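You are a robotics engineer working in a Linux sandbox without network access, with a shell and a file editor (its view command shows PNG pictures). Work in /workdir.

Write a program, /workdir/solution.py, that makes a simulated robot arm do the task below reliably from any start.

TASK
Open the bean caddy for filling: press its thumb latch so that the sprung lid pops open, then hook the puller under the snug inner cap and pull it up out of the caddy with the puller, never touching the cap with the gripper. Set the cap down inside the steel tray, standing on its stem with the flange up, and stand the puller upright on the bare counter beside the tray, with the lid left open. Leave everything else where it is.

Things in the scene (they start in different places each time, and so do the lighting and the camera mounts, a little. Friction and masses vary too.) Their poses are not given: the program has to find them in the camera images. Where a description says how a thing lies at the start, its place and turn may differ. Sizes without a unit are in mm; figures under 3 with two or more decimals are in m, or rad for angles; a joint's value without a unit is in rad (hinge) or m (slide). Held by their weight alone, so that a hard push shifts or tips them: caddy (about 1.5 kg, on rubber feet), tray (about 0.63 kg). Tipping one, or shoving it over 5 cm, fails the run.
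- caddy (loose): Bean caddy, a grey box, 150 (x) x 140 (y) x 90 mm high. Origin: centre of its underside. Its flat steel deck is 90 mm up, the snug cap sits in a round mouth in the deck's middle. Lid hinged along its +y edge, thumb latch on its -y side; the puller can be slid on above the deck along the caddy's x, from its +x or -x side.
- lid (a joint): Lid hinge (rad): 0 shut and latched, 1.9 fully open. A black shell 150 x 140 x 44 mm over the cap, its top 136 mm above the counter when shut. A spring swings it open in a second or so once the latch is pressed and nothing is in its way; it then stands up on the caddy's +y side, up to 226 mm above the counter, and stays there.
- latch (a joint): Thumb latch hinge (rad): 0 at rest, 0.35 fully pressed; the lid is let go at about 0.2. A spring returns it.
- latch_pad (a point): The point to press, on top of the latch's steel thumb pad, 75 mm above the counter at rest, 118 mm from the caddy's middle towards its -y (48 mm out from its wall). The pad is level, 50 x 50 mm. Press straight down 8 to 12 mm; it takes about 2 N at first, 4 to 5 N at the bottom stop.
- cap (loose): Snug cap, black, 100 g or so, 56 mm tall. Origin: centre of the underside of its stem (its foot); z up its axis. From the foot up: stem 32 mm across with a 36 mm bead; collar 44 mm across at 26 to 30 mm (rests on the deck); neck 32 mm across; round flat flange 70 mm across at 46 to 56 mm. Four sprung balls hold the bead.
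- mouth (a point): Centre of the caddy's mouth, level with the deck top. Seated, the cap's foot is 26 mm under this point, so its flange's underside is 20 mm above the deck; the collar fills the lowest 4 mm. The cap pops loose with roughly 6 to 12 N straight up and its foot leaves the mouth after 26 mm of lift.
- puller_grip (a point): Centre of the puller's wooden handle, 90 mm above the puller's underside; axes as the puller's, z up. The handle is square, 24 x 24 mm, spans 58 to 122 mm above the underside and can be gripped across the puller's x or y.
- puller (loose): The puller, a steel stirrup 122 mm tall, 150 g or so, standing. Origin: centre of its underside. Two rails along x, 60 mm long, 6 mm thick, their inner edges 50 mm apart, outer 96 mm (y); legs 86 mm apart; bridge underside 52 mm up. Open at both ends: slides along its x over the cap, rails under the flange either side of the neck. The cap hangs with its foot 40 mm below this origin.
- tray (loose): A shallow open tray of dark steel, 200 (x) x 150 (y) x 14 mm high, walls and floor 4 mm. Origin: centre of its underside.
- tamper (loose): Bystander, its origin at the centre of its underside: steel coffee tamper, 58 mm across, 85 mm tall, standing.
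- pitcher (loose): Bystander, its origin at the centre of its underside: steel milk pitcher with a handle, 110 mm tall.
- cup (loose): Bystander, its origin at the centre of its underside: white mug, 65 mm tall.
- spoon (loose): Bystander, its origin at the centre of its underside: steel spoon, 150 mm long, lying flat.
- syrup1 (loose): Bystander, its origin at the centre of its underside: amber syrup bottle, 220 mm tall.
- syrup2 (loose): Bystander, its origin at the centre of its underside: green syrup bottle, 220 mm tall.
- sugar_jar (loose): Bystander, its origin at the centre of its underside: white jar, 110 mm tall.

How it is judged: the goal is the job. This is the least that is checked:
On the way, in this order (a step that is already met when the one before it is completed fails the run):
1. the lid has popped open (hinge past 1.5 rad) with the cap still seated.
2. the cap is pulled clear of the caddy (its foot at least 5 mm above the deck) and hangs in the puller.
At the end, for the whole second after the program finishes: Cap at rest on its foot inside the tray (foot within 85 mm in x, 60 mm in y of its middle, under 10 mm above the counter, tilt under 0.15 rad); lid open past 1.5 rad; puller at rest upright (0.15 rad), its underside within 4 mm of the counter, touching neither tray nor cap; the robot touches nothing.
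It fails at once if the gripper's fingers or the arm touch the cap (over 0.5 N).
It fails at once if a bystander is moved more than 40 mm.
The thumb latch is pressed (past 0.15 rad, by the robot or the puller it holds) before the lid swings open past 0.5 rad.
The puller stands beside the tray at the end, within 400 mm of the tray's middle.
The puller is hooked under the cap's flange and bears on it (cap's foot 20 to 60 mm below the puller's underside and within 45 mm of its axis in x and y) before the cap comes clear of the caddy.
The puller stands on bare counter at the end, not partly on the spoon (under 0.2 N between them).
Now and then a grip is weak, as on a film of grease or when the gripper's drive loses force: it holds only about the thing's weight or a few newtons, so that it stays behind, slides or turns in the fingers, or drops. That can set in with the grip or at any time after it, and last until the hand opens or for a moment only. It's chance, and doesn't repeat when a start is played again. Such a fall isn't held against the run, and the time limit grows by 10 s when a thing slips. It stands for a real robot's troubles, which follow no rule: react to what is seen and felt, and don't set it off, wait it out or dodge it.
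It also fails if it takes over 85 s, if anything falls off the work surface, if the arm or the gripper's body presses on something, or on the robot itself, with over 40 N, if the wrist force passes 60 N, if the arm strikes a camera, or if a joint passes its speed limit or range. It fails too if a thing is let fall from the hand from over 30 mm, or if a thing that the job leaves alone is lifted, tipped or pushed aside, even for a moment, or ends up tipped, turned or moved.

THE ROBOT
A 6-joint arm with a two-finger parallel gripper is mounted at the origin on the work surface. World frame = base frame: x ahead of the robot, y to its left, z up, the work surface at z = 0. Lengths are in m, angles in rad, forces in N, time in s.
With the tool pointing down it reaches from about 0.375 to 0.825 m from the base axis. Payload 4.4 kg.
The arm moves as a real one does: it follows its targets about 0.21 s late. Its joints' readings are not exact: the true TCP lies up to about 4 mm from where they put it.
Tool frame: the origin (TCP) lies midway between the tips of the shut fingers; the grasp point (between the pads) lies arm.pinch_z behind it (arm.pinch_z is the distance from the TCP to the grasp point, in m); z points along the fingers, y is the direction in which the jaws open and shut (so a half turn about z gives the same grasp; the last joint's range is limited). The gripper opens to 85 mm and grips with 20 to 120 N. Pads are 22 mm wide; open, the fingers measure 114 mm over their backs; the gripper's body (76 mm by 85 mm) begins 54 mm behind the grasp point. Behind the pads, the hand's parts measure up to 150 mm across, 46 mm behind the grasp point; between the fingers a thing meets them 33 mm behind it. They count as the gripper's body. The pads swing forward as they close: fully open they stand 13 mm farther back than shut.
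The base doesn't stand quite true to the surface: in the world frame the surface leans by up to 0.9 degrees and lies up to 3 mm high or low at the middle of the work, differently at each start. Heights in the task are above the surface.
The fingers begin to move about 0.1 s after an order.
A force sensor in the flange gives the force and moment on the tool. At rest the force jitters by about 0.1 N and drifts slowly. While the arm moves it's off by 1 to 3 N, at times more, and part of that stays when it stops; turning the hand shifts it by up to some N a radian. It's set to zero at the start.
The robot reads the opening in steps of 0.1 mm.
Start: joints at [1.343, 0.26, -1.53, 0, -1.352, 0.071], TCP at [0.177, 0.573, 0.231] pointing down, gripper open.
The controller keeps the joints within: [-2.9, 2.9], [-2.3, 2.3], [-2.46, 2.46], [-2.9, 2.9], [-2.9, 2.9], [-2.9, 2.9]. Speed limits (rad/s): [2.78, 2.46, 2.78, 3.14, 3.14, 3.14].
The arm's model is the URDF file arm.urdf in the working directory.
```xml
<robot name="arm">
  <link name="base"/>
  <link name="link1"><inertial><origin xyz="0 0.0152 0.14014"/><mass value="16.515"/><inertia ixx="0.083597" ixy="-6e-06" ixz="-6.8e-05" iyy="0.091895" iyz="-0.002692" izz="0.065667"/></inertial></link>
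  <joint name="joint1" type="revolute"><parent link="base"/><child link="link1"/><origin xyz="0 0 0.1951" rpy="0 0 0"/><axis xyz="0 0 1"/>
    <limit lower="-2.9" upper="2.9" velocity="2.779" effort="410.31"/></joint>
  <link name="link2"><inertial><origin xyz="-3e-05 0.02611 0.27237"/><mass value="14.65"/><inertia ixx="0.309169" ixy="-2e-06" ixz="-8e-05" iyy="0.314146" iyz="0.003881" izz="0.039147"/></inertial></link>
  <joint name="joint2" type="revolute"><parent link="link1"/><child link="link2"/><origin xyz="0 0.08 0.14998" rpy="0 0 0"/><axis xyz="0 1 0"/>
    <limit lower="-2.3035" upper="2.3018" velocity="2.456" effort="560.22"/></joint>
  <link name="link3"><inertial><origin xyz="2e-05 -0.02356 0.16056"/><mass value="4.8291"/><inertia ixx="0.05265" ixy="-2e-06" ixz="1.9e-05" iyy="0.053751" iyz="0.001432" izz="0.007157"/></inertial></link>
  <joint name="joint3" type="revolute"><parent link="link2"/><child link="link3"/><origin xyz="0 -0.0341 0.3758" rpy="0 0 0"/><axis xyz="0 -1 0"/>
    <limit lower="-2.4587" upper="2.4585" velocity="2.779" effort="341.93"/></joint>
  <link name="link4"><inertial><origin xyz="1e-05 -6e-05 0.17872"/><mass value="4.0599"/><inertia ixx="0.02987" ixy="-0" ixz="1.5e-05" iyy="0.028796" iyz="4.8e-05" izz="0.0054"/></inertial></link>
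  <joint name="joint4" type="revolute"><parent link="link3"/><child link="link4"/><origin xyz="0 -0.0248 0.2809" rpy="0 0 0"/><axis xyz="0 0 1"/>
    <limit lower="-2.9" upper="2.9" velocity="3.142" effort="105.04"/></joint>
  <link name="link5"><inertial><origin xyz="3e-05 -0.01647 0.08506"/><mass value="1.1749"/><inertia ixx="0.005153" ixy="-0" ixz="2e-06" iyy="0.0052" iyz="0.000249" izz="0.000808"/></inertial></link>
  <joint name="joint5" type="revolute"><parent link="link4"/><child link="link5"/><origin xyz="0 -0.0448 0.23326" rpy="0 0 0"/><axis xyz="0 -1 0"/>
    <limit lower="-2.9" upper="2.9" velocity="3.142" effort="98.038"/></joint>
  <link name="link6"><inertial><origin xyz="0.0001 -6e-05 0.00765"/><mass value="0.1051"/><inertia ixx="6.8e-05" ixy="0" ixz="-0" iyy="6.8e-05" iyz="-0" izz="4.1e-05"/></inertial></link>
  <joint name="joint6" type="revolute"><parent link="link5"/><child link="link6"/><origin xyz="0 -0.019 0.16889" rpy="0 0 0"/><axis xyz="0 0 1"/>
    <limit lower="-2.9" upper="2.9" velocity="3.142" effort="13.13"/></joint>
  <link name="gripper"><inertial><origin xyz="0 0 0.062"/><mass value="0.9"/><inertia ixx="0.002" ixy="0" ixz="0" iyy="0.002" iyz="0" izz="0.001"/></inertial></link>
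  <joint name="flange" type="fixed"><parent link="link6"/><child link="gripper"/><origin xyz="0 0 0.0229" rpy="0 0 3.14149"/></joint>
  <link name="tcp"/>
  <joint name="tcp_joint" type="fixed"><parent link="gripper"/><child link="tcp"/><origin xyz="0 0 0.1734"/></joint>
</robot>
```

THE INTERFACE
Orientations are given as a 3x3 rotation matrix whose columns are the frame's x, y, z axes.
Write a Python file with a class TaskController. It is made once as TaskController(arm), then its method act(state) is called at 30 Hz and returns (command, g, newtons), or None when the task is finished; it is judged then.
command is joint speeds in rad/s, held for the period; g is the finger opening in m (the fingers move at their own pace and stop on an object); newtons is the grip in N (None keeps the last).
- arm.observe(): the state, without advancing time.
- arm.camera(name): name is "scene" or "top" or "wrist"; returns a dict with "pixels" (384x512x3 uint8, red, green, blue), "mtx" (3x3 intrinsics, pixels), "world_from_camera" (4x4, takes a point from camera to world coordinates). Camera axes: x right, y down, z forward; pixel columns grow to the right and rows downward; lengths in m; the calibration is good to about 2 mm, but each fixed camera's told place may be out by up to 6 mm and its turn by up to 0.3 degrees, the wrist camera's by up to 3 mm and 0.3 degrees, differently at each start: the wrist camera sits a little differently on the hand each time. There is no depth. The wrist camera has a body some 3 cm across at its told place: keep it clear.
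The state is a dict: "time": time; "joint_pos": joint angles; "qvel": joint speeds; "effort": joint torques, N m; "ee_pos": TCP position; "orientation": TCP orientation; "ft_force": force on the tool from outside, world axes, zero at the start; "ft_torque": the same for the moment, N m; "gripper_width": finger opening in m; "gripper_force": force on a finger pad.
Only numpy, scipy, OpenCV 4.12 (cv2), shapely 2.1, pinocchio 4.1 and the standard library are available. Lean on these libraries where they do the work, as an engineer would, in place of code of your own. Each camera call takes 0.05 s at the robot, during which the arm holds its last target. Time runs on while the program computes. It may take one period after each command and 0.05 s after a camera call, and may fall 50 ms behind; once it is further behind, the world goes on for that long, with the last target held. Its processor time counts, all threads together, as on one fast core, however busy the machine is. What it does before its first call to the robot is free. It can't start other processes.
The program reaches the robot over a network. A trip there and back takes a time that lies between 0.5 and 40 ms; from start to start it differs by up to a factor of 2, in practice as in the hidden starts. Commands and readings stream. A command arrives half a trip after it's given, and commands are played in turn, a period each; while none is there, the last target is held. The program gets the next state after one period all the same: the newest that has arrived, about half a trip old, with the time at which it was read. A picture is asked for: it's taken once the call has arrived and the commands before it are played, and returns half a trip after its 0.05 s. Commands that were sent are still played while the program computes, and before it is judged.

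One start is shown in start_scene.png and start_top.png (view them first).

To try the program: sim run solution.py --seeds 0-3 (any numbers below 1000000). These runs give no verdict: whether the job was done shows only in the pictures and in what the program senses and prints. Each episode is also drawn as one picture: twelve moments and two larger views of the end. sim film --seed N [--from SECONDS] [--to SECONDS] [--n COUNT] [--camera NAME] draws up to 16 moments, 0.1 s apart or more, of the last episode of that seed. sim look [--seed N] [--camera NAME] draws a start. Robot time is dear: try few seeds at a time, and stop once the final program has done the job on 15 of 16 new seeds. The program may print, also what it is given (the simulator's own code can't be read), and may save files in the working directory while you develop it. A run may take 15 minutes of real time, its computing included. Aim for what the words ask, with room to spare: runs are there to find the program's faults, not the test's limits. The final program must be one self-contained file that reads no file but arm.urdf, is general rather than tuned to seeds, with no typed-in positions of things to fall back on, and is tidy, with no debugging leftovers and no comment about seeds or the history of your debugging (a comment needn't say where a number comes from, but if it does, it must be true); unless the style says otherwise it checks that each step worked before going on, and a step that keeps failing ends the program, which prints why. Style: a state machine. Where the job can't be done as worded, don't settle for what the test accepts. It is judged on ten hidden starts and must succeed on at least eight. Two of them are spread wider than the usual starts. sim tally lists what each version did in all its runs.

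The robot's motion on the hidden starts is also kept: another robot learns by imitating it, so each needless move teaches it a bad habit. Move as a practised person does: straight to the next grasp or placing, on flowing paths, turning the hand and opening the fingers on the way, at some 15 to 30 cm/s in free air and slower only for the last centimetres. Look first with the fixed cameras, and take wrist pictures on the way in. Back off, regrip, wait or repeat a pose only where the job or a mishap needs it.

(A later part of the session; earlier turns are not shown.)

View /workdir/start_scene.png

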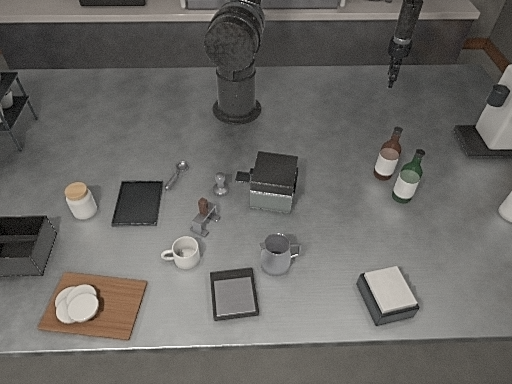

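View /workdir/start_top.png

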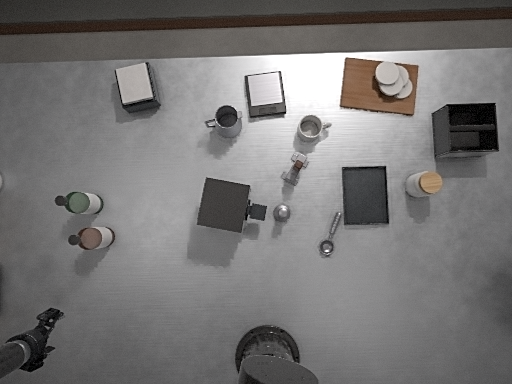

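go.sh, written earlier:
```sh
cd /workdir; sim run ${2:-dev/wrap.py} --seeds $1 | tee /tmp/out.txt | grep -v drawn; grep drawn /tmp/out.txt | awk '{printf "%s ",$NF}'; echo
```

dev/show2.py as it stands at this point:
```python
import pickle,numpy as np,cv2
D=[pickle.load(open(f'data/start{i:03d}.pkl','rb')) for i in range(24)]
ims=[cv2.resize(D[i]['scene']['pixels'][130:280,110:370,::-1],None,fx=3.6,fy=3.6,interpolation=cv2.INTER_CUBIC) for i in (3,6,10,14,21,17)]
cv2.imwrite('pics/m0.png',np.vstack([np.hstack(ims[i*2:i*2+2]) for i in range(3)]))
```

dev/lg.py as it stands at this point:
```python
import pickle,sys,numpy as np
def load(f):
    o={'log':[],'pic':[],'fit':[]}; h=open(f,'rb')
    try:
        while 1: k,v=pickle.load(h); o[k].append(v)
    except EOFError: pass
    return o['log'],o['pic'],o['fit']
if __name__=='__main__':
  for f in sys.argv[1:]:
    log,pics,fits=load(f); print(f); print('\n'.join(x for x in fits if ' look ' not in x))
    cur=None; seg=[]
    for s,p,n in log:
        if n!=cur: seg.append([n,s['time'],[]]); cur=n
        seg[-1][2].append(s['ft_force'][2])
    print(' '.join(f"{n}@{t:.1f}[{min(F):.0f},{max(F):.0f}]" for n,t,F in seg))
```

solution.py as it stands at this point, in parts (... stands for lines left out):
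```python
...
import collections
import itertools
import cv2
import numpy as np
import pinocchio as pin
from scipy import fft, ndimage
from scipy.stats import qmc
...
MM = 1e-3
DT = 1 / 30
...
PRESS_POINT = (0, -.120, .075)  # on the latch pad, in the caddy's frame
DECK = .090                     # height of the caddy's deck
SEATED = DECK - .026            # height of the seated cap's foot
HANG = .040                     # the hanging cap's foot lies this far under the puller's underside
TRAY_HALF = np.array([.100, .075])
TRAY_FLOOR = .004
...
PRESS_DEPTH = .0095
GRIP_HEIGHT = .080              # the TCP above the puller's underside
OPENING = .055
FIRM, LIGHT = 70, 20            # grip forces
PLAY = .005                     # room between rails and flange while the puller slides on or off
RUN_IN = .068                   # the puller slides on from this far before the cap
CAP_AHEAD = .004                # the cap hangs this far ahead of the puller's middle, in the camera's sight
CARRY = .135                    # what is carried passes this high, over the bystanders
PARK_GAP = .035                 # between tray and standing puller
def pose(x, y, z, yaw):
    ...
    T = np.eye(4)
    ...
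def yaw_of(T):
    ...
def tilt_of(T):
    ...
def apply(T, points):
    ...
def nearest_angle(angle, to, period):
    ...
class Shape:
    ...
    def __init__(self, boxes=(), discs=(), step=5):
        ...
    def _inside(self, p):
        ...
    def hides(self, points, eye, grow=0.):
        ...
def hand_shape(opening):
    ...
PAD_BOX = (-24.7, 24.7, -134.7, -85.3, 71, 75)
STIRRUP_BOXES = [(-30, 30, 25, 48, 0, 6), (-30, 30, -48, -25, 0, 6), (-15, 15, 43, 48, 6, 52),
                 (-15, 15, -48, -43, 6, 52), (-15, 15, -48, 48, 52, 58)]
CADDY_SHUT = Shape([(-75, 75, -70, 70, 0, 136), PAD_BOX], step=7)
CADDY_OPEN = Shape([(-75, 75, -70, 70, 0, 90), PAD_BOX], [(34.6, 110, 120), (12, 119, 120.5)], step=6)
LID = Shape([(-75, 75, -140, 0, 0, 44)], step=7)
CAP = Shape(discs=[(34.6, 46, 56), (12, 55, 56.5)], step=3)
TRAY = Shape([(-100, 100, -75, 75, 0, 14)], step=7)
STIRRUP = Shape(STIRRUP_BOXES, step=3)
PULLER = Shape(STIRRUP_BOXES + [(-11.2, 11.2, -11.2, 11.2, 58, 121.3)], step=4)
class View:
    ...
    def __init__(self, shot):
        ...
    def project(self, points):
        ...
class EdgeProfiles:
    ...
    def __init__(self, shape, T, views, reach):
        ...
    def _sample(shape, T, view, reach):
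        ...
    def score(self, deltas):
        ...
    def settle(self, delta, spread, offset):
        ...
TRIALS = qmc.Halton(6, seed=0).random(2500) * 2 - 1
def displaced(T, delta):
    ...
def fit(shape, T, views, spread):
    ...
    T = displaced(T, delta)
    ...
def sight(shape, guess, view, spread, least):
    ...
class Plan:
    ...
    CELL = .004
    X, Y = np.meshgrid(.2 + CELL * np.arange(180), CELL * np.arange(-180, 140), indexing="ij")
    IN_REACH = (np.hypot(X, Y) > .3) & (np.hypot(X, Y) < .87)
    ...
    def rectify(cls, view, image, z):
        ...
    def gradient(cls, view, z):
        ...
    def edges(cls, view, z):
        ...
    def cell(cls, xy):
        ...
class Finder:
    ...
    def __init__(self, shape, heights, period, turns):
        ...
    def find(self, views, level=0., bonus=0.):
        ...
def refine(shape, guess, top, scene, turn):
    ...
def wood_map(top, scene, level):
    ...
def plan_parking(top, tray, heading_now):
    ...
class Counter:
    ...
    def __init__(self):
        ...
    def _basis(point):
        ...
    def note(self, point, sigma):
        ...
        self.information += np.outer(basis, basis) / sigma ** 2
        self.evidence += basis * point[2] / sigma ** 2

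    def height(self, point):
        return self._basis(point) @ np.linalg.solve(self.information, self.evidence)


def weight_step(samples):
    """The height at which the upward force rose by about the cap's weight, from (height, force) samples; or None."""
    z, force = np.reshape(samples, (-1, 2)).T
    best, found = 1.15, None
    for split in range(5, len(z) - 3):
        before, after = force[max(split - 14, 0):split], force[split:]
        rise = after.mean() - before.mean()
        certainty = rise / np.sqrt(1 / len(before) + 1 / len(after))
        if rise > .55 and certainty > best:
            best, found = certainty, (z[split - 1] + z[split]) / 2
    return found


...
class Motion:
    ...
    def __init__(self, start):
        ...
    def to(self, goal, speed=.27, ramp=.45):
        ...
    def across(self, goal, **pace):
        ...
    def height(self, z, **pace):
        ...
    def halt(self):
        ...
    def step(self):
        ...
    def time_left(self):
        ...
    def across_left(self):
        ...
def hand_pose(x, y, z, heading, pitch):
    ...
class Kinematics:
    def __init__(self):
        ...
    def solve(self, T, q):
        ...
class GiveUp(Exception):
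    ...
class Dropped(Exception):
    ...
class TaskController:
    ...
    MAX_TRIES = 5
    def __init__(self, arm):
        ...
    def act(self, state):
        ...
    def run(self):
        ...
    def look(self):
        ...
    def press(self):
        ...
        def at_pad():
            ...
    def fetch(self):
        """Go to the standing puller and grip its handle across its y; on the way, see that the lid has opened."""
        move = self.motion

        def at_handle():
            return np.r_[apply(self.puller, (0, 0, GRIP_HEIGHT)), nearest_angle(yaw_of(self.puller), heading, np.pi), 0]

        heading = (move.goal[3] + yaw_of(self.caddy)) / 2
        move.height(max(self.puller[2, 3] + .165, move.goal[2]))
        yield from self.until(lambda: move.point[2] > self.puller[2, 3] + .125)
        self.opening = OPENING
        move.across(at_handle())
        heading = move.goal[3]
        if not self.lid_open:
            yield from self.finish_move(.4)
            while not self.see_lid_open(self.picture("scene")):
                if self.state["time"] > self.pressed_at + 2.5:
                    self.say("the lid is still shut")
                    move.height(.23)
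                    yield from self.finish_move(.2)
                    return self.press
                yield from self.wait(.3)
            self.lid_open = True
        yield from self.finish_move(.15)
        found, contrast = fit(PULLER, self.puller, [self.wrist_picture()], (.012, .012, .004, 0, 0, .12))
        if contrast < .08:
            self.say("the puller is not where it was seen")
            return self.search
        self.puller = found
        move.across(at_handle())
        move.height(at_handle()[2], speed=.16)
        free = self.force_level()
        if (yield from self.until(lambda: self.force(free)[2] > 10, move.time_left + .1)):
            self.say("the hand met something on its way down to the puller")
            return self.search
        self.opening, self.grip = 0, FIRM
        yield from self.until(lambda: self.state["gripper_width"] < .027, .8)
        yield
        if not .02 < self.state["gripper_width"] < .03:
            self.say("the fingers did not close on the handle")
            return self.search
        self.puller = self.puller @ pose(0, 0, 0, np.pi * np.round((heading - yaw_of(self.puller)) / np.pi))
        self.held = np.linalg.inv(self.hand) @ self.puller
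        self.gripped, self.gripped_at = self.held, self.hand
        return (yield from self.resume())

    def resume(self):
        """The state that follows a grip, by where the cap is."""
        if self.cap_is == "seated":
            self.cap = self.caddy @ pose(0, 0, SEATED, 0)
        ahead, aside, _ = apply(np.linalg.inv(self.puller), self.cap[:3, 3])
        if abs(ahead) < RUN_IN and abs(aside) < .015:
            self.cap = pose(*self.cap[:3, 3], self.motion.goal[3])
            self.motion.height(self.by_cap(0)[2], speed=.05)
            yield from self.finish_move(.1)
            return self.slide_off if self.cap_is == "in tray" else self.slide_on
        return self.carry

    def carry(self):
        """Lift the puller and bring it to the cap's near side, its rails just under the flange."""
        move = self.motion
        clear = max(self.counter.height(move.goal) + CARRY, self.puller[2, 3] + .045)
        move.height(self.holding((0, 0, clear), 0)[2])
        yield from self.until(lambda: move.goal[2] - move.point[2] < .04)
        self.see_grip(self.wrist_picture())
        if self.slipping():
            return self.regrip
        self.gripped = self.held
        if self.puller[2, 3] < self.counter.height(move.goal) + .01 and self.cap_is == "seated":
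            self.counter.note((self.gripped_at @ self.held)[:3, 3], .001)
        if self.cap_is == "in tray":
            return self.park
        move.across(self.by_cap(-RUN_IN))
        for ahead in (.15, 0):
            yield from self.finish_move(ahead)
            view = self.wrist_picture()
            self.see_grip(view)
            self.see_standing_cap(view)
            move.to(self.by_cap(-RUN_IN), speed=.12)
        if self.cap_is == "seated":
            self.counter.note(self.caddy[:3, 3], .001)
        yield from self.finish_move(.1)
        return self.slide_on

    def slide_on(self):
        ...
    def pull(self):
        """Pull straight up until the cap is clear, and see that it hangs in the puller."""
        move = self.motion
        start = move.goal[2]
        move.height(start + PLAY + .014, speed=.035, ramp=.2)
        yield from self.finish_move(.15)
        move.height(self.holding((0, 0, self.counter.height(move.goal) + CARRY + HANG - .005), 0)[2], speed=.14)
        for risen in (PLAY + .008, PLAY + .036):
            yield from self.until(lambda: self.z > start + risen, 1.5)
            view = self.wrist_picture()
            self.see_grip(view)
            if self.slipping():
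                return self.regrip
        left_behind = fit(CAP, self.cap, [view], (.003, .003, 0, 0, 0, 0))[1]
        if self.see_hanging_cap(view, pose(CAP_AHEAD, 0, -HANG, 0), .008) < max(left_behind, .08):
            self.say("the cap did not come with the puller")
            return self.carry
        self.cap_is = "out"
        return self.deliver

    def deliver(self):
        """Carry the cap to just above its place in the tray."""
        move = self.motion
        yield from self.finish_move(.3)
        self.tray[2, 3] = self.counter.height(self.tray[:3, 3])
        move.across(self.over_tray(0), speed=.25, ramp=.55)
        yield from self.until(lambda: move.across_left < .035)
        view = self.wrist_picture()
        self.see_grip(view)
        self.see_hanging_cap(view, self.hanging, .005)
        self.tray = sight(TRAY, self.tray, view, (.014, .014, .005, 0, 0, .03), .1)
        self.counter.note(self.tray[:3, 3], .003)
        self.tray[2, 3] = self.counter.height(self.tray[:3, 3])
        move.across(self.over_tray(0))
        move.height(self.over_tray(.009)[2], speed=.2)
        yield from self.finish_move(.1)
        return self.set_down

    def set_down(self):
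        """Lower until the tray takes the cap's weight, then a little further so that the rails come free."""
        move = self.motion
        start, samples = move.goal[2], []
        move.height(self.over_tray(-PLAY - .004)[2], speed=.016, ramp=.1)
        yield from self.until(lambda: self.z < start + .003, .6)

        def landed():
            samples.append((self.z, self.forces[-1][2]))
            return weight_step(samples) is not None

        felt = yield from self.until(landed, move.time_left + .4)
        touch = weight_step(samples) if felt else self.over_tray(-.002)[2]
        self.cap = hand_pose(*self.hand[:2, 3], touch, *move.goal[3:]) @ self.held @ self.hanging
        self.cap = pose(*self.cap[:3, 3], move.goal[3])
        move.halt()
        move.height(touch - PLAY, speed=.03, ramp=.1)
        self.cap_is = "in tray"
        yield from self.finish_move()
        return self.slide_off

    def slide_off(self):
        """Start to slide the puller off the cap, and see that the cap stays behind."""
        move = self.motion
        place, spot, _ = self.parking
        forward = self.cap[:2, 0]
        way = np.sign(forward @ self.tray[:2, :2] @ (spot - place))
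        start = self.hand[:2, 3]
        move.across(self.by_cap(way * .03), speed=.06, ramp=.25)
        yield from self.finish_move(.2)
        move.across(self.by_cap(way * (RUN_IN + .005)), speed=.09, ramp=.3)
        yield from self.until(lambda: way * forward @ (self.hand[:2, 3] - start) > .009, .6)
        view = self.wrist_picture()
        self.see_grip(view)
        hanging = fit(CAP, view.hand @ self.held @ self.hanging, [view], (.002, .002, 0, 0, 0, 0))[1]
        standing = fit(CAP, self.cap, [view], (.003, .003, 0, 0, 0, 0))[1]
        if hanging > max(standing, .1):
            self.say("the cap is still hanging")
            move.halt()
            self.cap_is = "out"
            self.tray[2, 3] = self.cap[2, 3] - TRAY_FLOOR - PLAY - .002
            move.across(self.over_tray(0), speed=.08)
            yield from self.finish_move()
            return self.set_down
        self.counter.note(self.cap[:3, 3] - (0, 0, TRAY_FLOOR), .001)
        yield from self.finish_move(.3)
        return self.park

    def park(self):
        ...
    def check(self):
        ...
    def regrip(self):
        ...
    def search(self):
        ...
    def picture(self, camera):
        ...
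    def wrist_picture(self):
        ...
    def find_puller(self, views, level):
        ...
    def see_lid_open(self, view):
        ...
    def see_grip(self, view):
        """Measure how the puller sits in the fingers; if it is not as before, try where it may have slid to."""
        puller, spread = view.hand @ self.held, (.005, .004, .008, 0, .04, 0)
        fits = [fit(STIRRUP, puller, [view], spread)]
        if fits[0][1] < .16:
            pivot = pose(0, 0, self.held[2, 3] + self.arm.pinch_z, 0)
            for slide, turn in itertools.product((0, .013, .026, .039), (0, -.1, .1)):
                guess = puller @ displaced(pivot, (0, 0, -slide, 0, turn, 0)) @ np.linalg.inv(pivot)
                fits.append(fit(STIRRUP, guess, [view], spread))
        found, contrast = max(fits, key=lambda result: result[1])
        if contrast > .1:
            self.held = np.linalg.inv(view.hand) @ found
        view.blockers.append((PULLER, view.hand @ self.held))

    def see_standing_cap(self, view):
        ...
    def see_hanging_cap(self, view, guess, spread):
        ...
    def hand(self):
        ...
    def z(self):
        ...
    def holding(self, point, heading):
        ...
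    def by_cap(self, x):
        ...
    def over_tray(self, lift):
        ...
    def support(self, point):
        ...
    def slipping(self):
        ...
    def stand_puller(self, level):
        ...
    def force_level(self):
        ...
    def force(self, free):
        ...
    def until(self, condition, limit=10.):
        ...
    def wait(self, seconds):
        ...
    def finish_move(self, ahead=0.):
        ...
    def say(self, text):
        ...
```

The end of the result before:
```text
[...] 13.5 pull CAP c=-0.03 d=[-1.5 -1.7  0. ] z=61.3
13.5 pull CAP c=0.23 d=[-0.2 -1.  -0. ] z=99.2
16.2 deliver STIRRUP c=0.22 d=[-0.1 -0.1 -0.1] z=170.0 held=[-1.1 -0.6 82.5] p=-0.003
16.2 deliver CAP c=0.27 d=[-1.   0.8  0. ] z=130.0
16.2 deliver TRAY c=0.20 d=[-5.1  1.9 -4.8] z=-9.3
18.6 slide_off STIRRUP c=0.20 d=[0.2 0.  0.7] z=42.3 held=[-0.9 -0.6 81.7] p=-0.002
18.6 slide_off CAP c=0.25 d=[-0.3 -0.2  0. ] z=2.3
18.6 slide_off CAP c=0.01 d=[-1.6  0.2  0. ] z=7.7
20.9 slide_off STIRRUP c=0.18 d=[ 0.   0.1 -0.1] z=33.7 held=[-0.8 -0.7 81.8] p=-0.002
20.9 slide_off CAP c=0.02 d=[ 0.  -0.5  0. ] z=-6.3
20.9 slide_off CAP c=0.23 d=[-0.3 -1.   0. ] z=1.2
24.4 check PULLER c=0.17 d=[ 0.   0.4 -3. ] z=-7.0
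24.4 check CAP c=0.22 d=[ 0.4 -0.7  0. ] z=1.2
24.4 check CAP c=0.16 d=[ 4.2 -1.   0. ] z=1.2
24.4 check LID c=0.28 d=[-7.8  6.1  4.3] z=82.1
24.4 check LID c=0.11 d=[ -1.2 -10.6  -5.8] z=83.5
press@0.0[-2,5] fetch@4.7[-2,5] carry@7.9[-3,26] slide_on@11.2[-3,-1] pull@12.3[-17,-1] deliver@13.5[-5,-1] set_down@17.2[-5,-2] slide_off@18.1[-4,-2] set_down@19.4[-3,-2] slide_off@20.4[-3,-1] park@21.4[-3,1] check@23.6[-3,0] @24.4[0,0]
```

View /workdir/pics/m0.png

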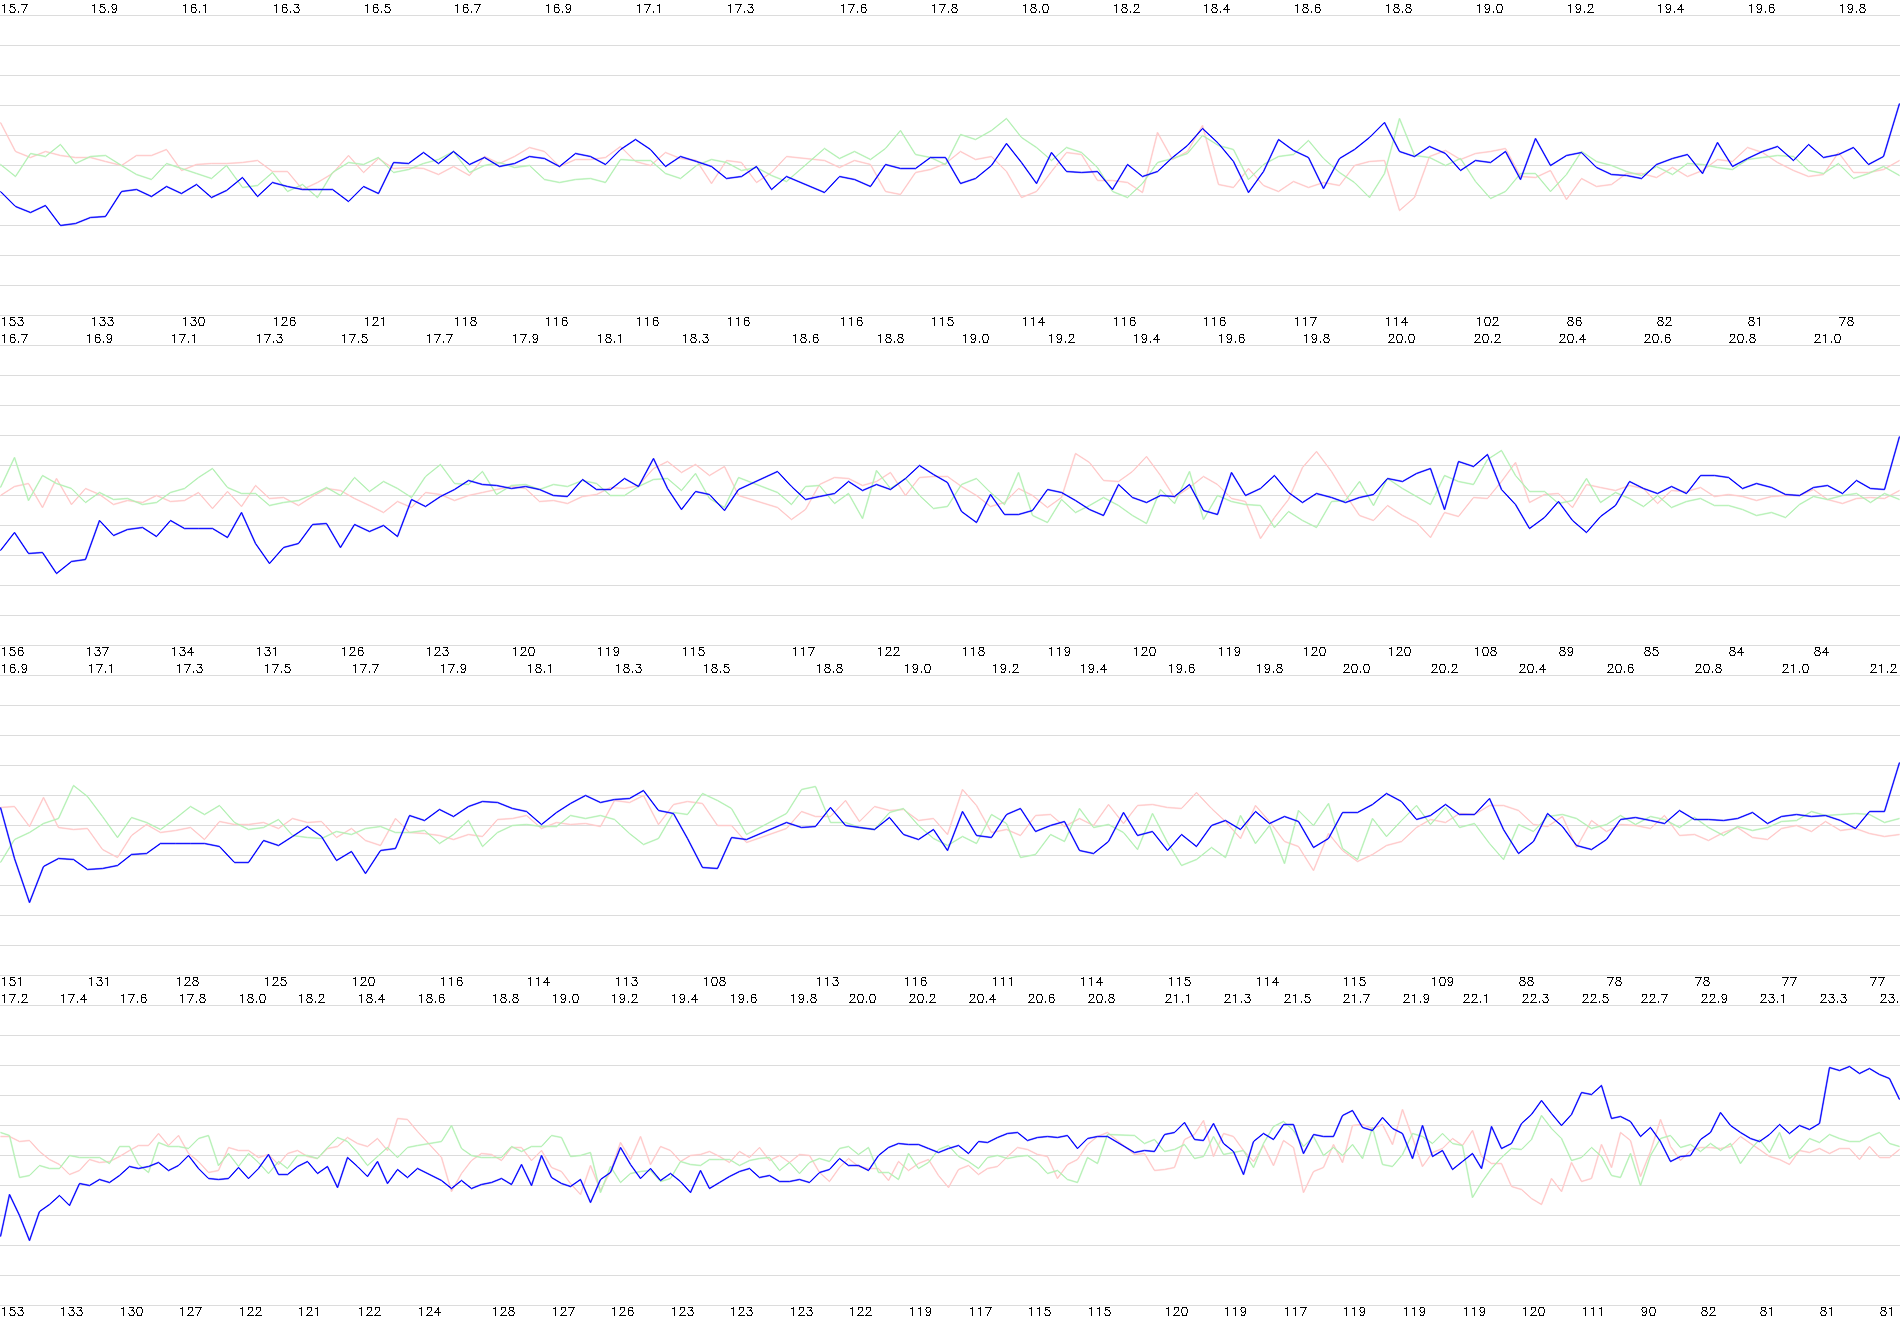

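```bash
cd /workdir; cat > dev/tr.py <<'E'
import sys; sys.path.insert(0,'.'); sys.path.insert(0,'dev')
from lg import load; from solution import *
K=Kinematics(); out=[]
for f in sys.argv[1:]:
    log,_,_=load(f); t=np.array([s['time'] for s,_,_ in log]); Q=np.array([s['joint_pos'] for s,_,_ in log]); P=np.array([p for _,p,_ in log]); E=np.array([s['ee_pos'] for s,_,_ in log])
    q=Q[0]; T=[]
    for p in P: q=K.solve(hand_pose(*p),q); T.append(q)
    T=np.array(T); d=.235
    Td=np.array([np.interp(t-d,t,T[:,j]) for j in range(6)]).T; Pd=np.array([np.interp(t-d,t,P[:,j]) for j in range(3)]).T
    t0=[x for x,l in zip(t,log) if l[2]=='slide_on'][0]-1; m=t>t0; W=1900; X=((t[m]-t0)/(t[-1]-t0)*W)
    im=np.full((480,W,3),255,np.uint8)
    for y0 in (100,340):
        for k in range(-5,6): cv2.line(im,(0,y0+k*20),(W,y0+k*20),(225,225,225) if k else (150,150,150))
    for j,c in enumerate(((0,0,255),(0,160,0),(255,0,0))):
        cv2.polylines(im,[np.c_[X,100-(E-Pd)[m,j]*20000].astype(np.int32)],0,c,1,16)
        cv2.polylines(im,[np.c_[X,340-(Q-Td)[m,j]*10000].astype(np.int32)],0,c,1,16)
        cv2.polylines(im,[np.c_[X,340-np.clip(np.gradient(Td[:,j],t)[m]*500,-120,120)].astype(np.int32)],0,tuple(180+x*.29 for x in c),1,16)
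    cur=None
    for x,l in zip(X,[l for l,k in zip(log,m) if k]):
        if l[2]!=cur: cur=l[2]; cv2.putText(im,'|'+cur,(int(x),215),0,.5,0)
    out.append(im)
cv2.imwrite('pics/m0.png',np.vstack(out))
E
python3 dev/tr.py data/s4458_268_0.pkl data/s4385_298_0.pkl data/s4482_50_0.pkl
```

View /workdir/pics/m0.png

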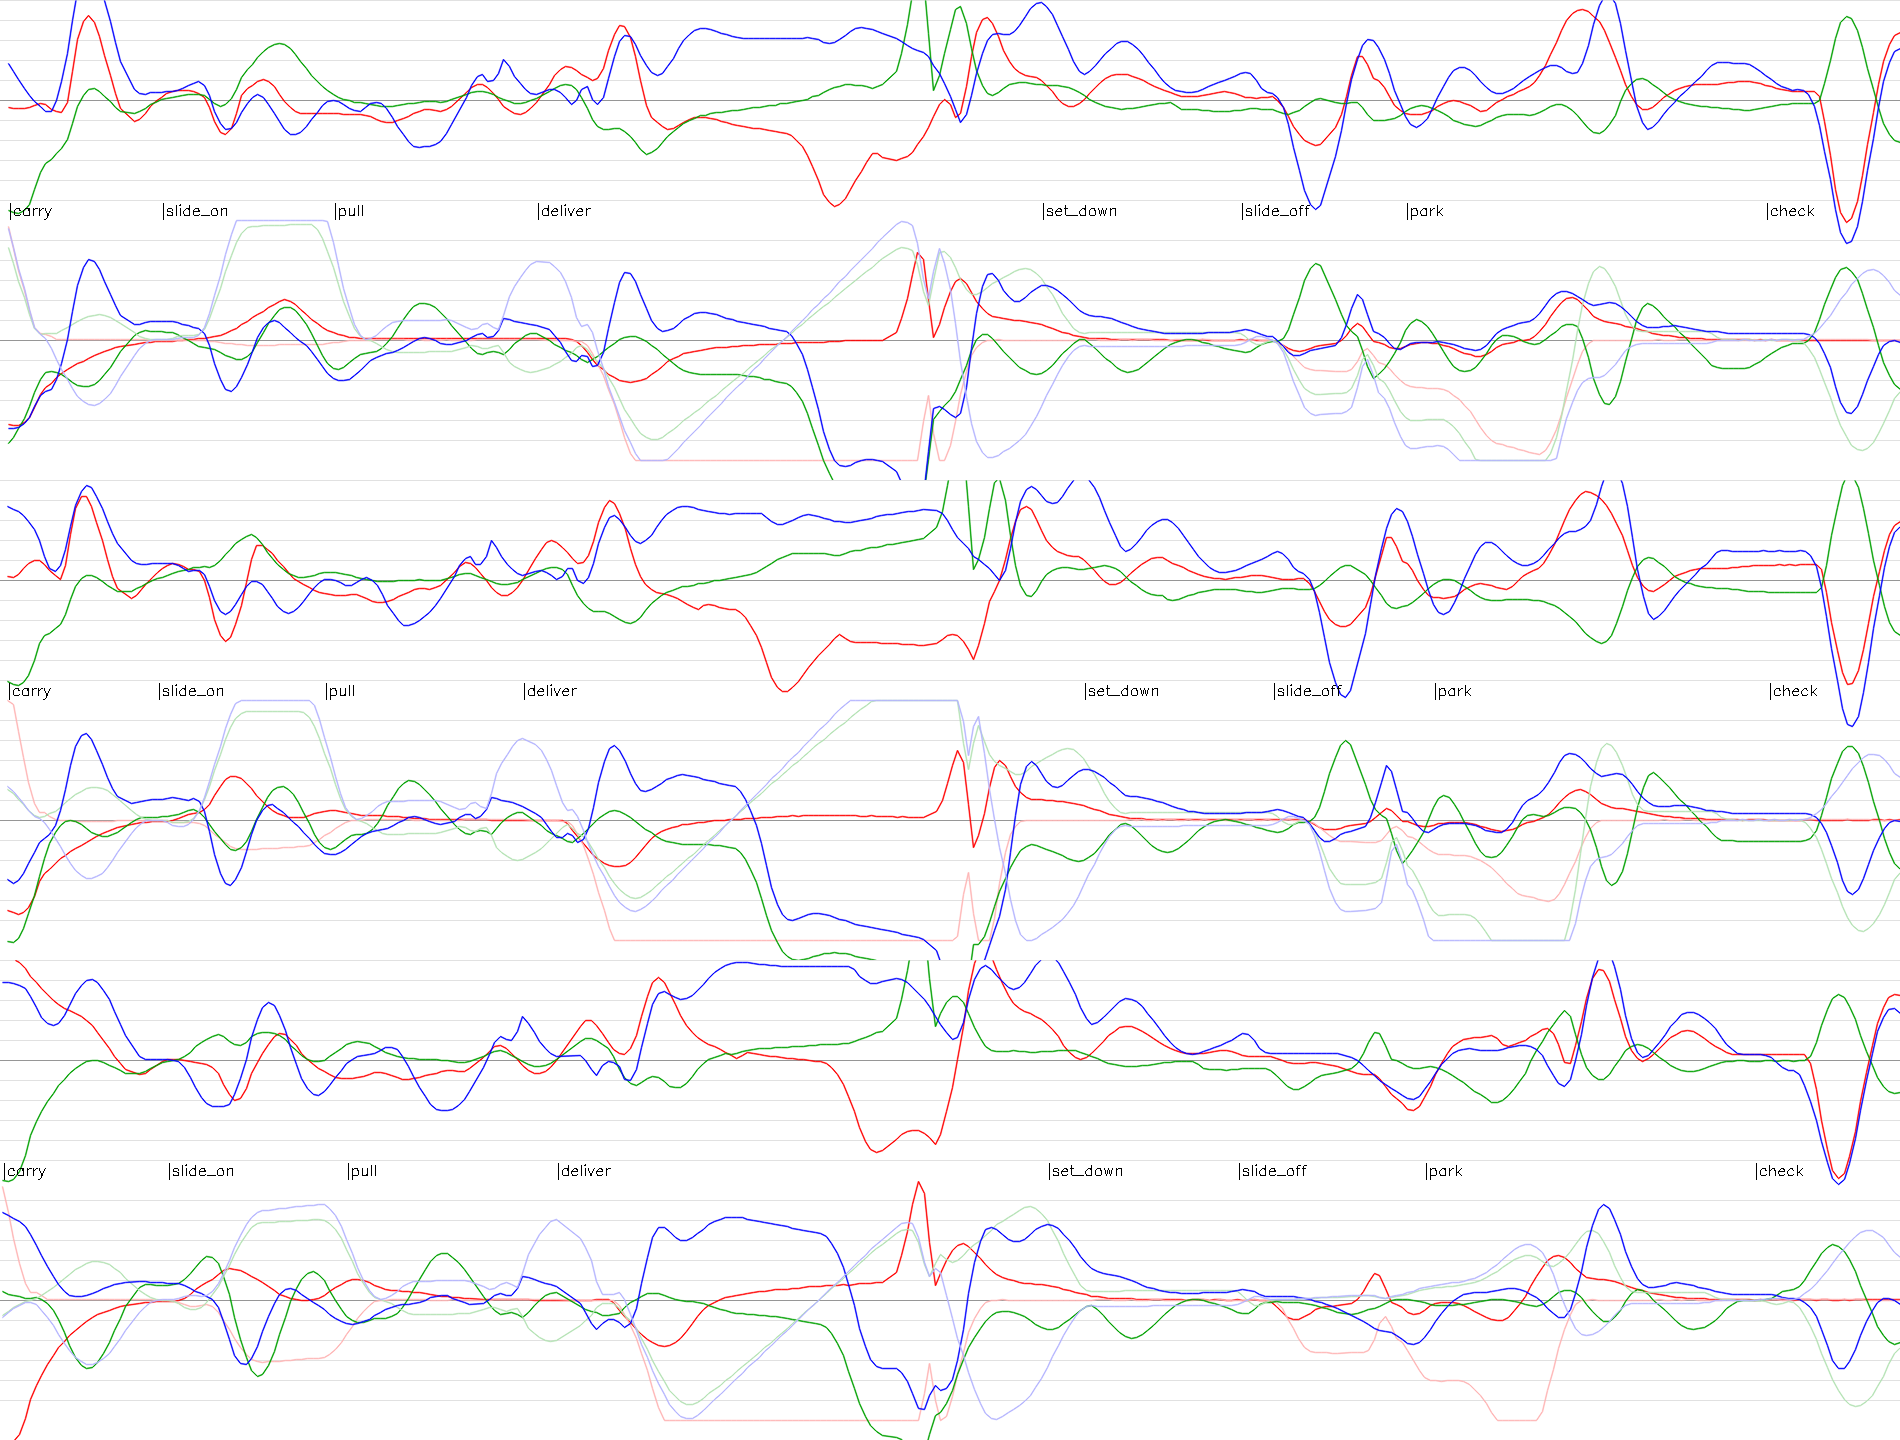

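```bash
cd /workdir; python3 - <<'E'
s=open('solution.py').read()
def R(a,b):
    global s
    assert s.count(a)==1,(s.count(a),a); s=s.replace(a,b)
R('''def weight_step(samples):
    """The height at which the upward force rose by about the cap's weight, from (height, force) samples; or None."""''','''def weight_step(samples, expected):
    """The height at which the upward force rose by about the cap's weight, from (height, force) samples; or None.

    The further above the expected height, the clearer the step must be.
    """''')
R("certainty = rise / np.sqrt(1 / len(before) + 1 / len(after))","certainty = rise / np.sqrt(1 / len(before) + 1 / len(after)) - (max(z[split] - expected, 0) / .007) ** 2")
R("start, samples = move.goal[2], []","start, expected, samples = move.goal[2], self.over_tray(0)[2], []")
R("return weight_step(samples) is not None","return weight_step(samples, expected) is not None")
R("touch = weight_step(samples) if felt else self.over_tray(-.002)[2]","touch = weight_step(samples, expected) if felt else expected - .001")
R("move.height(self.over_tray(-PLAY - .004)[2], speed=.016","move.height(expected - PLAY - .004, speed=.016")
R("self.over_tray(.009)[2]","self.over_tray(.007)[2]")
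R('''        move.across(self.by_cap(way * .03), speed=.06, ramp=.25)
        yield from self.finish_move(.2)
        move.across(self.by_cap(way * (RUN_IN + .005)), speed=.09, ramp=.3)
        yield from self.until(lambda: way * forward @ (self.hand[:2, 3] - start) > .009, .6)
''','''        # A gentle start: the joints stick when they change direction, which would jerk the rails up or down.
        move.across(self.by_cap(way * .02 - self.hanging[0, 3]), speed=.028, ramp=.2)
        yield from self.until(lambda: way * forward @ (self.hand[:2, 3] - start) > .007, .9)
''')
R('''(0, 0, TRAY_FLOOR), .001)
''','''(0, 0, TRAY_FLOOR), .001)
        move.across(self.by_cap(way * (RUN_IN + .005)), speed=.1, ramp=.35)
''')
R("self.opening, self.grip = 0, FIRM","self.opening, self.grip = 0, LIGHT  # the closing pads press down, the harder the firmer the grip")
R('''            yield from self.finish_move(.1)
            return self.slide_off if''','''            yield from self.finish_move(.1)
            self.grip = FIRM
            return self.slide_off if''')
R('''        yield from self.until(lambda: move.goal[2] - move.point[2] < .04)
''','''        yield from self.wait(.3)
        self.grip = FIRM
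        yield from self.until(lambda: move.goal[2] - move.point[2] < .04)
''')
R("start + PLAY + .014, speed=.035","start + PLAY + .012, speed=.03")
R("if fits[0][1] < .16:","if fits[0][1] < .14:")
open('solution.py','w').write(s)
E
sed -i 's/def ws(x):/def ws(x,e):/; s/r=w0(x)/r=w0(x,e)/' dev/wrap.py
cat > dev/sm.py <<'E'
import sys,re; sys.path.insert(0,'dev')
from lg import *
for f in sys.argv[1:]:
    log,pics,fits=load(f); c={}
    for x in fits:
        w=x.split(); c.setdefault(w[1][:7]+':'+w[2],[]).append(w[3][2:])
    print(f,' '.join(f"{k}={','.join(x.replace('0.','.') for x in v[:4])}" for k,v in c.items() if not k.startswith('look')))
    cur=None; seg=[]
    for s,p,n in log:
        if n!=cur: seg.append([n,s['time'],[]]); cur=n
        seg[-1][2].append(s['ft_force'][2])
    print('    ',' '.join(f"{n}@{t:.1f}[{min(F):.0f},{max(F):.0f}]" for n,t,F in seg), 'cap in puller',(pics[-1][4].get('hanging',np.eye(4))[:2,3]*1000).round(1))
E
bash dev/go.sh 4-11; python3 dev/sm.py $(grep -o 'data/s.*pkl' /tmp/out.txt)
```

```text
seed 4: ran (22.5 s, 0.07 s of it while the program computed)
  peaks (forces smoothed over 0.04 s; joint_speed as a share of its limit): {'wrist_N': 12.08, 'joint_speed': 0.5}
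  printed:
    log data/s4424_160_0.pkl
    felt after 15 samples, 4.3 mm off expected
     21.1 s  done
seed 5: ran (26.2 s, 0.16 s of it while the program computed)
  peaks (forces smoothed over 0.04 s; joint_speed as a share of its limit): {'wrist_N': 15.84, 'joint_speed': 0.49}
  printed:
    log data/s4407_218_0.pkl
    felt after 14 samples, 5.9 mm off expected
     18.9 s  the cap is still hanging
    felt after 29 samples, -2.6 mm off expected
     24.8 s  done
seed 6: ran (22.82 s, 0.11 s of it while the program computed)
  peaks (forces smoothed over 0.04 s; joint_speed as a share of its limit): {'wrist_N': 11.05, 'joint_speed': 0.54}
  printed:
    log data/s4807_84_0.pkl
    felt after 19 samples, 2.6 mm off expected
     21.3 s  giving up: the cap is not seen standing in the tray
seed 7: ran (23.62 s, 0.1 s of it while the program computed)
  peaks (forces smoothed over 0.04 s; joint_speed as a share of its limit): {'wrist_N': 13.02, 'joint_speed': 0.47}
  printed:
    log data/s4186_15_0.pkl
    felt after 32 samples, -5.6 mm off expected
     22.2 s  done
seed 8: ran (23.73 s, 0.14 s of it while the program computed)
  peaks (forces smoothed over 0.04 s; joint_speed as a share of its limit): {'wrist_N': 12.02, 'joint_speed': 0.6}
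  printed:
    log data/s4688_358_0.pkl
    felt after 24 samples, -2.7 mm off expected
     22.3 s  done
seed 9: ran (22.78 s, 0.11 s of it while the program computed)
  peaks (forces smoothed over 0.04 s; joint_speed as a share of its limit): {'wrist_N': 13.12, 'joint_speed': 0.61}
  printed:
    log data/s4533_318_0.pkl
    felt after 18 samples, 1.5 mm off expected
     21.4 s  done
seed 10: ran (22.38 s, 0.07 s of it while the program computed)
  peaks (forces smoothed over 0.04 s; joint_speed as a share of its limit): {'wrist_N': 15.68, 'joint_speed': 0.37}
  printed:
    log data/s4799_90_0.pkl
    felt after 21 samples, -0.2 mm off expected
     20.9 s  giving up: the cap is not seen standing in the tray
seed 11: ran (24.03 s, 0.09 s of it while the program computed)
  peaks (forces smoothed over 0.04 s; joint_speed as a share of its limit): {'wrist_N': 9.98, 'joint_speed': 0.58}
  printed:
    log data/s4300_238_0.pkl
    felt after 19 samples, 0.9 mm off expected
     22.6 s  done
8 run
/workdir/pics/film_45_4.png /workdir/pics/film_45_5.png /workdir/pics/film_45_6.png /workdir/pics/film_45_7.png /workdir/pics/film_45_8.png /workdir/pics/film_45_9.png /workdir/pics/film_45_10.png /workdir/pics/film_45_11.png 
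data/s4424_160_0.pkl press:CADDY_SHUT=.26 fetch:LID=.31,.20 fetch:PULLER=.21 carry:STIRRUP=.22,.23,.19 carry:CADDY_OPEN=.31,.29 pull:STIRRUP=.16,.17 pull:CAP=-.01,.26 deliver:STIRRUP=.20 deliver:CAP=.24 deliver:TRAY=.21 slide_o:STIRRUP=.23 slide_o:CAP=.04,.13 check:PULLER=.20 check:CAP=.00,.11 check:LID=.31,.20
     press@0.0[-3,4] fetch@4.4[-1,5] carry@8.1[-4,9] slide_on@10.9[-3,-0] pull@12.0[-14,-1] deliver@13.3[-5,-0] set_down@16.2[-3,-1] slide_off@17.1[-3,-1] park@18.3[-3,0] check@20.3[-2,1] @21.1[1,1] cap in puller [ 3.1 -0.8]
data/s4407_218_0.pkl press:CADDY_SHUT=.33 fetch:LID=.35,.14 fetch:PULLER=.15 carry:STIRRUP=.21,.28,.18 carry:CADDY_OPEN=.26,.24 pull:STIRRUP=.14,.14,.08,.07 pull:CAP=-.01,.26 deliver:STIRRUP=.18 deliver:CAP=.25 deliver:TRAY=.17 slide_o:STIRRUP=.17,.16 slide_o:CAP=.16,.03,-.01,.17 check:PULLER=.21 check:CAP=.19,.15 check:LID=.34,.13
     press@0.0[-2,4] fetch@5.1[-3,5] carry@8.9[-4,16] slide_on@11.6[-2,0] pull@12.7[-16,-1] deliver@14.0[-4,0] set_down@17.5[-4,-1] slide_off@18.4[-3,-2] set_down@19.5[-3,-1] slide_off@20.6[-2,-0] park@21.8[-3,0] check@24.0[-3,1] @24.8[0,0] cap in puller [2.8 0. ]
data/s4807_84_0.pkl press:CADDY_SHUT=.29 fetch:LID=.34,.18 fetch:PULLER=.19 carry:STIRRUP=.22,.23,.19 carry:CADDY_OPEN=.29,.25 pull:STIRRUP=.15,.14 pull:CAP=-.01,.33 deliver:STIRRUP=.18 deliver:CAP=.30 deliver:TRAY=.17 slide_o:STIRRUP=.21 slide_o:CAP=-.01,.18 check:PULLER=.15 check:CAP=.00,.05
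     press@0.0[-2,5] fetch@4.5[-1,6] carry@7.8[-4,8] slide_on@10.9[-2,-0] pull@12.0[-15,-1] deliver@13.3[-4,-0] set_down@16.2[-4,-1] slide_off@17.3[-3,-1] park@18.5[-3,1] check@20.5[-1,1] finish_move@21.3[0,1] @21.5[-0,-0] cap in puller [ 3.6 -0.2]
data/s4186_15_0.pkl press:CADDY_SHUT=.32 fetch:LID=.39,.19 fetch:PULLER=.18 carry:STIRRUP=.22,.22,.21 carry:CADDY_OPEN=.28,.23 pull:STIRRUP=.19,.18 pull:CAP=-.03,.33 deliver:STIRRUP=.20 deliver:CAP=.32 deliver:TRAY=.21 slide_o:STIRRUP=.20 slide_o:CAP=.18,.27 check:PULLER=.16 check:CAP=.25,.14 check:LID=.38,.19
     press@0.0[-3,5] fetch@4.8[-3,6] carry@7.9[-5,14] slide_on@10.7[-3,-0] pull@11.7[-13,-1] deliver@13.0[-5,1] set_down@16.7[-4,-1] slide_off@18.1[-3,-1] park@19.2[-2,1] check@21.4[-2,1] @22.2[1,1] cap in puller [ 2.8 -0.3]
data/s4688_358_0.pkl press:CADDY_SHUT=.29 fetch:LID=.31,.19 fetch:PULLER=.15 carry:STIRRUP=.21,.23,.18 carry:CADDY_OPEN=.25,.24 pull:STIRRUP=.15,.15 pull:CAP=-.01,.27 deliver:STIRRUP=.19 deliver:CAP=.28 deliver:TRAY=.26 slide_o:STIRRUP=.14 slide_o:CAP=.02,.18 check:PULLER=.18 check:CAP=.16,.11 check:LID=.30,.12
     press@0.0[-3,4] fetch@4.2[-2,5] carry@7.7[-4,10] slide_on@11.0[-2,-1] pull@12.1[-14,-1] deliver@13.4[-5,-0] set_down@17.1[-3,-1] slide_off@18.3[-2,-1] park@19.4[-3,0] check@21.5[-2,1] @22.3[0,0] cap in puller [ 3.3 -0.8]
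data/s4533_318_0.pkl press:CADDY_SHUT=.27 fetch:LID=.32,.15 fetch:PULLER=.17 carry:STIRRUP=.22,.22,.19 carry:CADDY_OPEN=.29,.29 pull:STIRRUP=.17,.19 pull:CAP=.00,.31 deliver:STIRRUP=.19 deliver:CAP=.31 deliver:TRAY=.19 slide_o:STIRRUP=.17 slide_o:CAP=.01,.14 check:PULLER=.19 check:CAP=.00,.15 check:LID=.32,.13
     press@0.0[-2,4] fetch@4.4[-2,5] carry@7.5[-4,13] slide_on@10.8[-3,-1] pull@11.8[-19,-1] deliver@13.1[-4,-0] set_down@16.4[-4,-1] slide_off@17.4[-2,-1] park@18.6[-2,0] check@20.6[-2,0] @21.4[0,0] cap in puller [ 2.9 -0.1]
data/s4799_90_0.pkl press:CADDY_SHUT=.29 fetch:LID=.35,.16 fetch:PULLER=.17 carry:STIRRUP=.20,.24,.18 carry:CADDY_OPEN=.29,.26 pull:STIRRUP=.16,.17 pull:CAP=.00,.28 deliver:STIRRUP=.18 deliver:CAP=.23 deliver:TRAY=.21 slide_o:STIRRUP=.18 slide_o:CAP=.03,.16 check:PULLER=.17 check:CAP=.00,.05
     press@0.0[-2,5] fetch@4.3[-2,6] carry@7.0[-7,16] slide_on@9.7[-3,-0] pull@10.7[-16,-1] deliver@12.0[-5,-1] set_down@15.6[-3,-1] slide_off@16.7[-3,-1] park@17.9[-3,0] check@20.1[-2,0] finish_move@20.9[-0,0] @21.1[0,0] cap in puller [ 3.1 -0. ]
data/s4300_238_0.pkl press:CADDY_SHUT=.16 fetch:LID=.32,.21 fetch:PULLER=.19 carry:STIRRUP=.25,.27,.21 carry:CADDY_OPEN=.20,.23 pull:STIRRUP=.15,.14 pull:CAP=-.01,.29 deliver:STIRRUP=.17 deliver:CAP=.33 deliver:TRAY=.17 slide_o:STIRRUP=.16 slide_o:CAP=.20,.27 check:PULLER=.25 check:CAP=.17,.16 check:LID=.31,.19
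     press@0.0[-2,4] fetch@4.2[-2,5] carry@8.0[-4,10] slide_on@11.5[-2,0] pull@12.5[-15,-1] deliver@13.8[-4,-1] set_down@17.6[-3,-1] slide_off@18.6[-2,-0] park@19.7[-2,0] check@21.8[-3,1] @22.6[1,1] cap in puller [ 3.8 -0.7]
```

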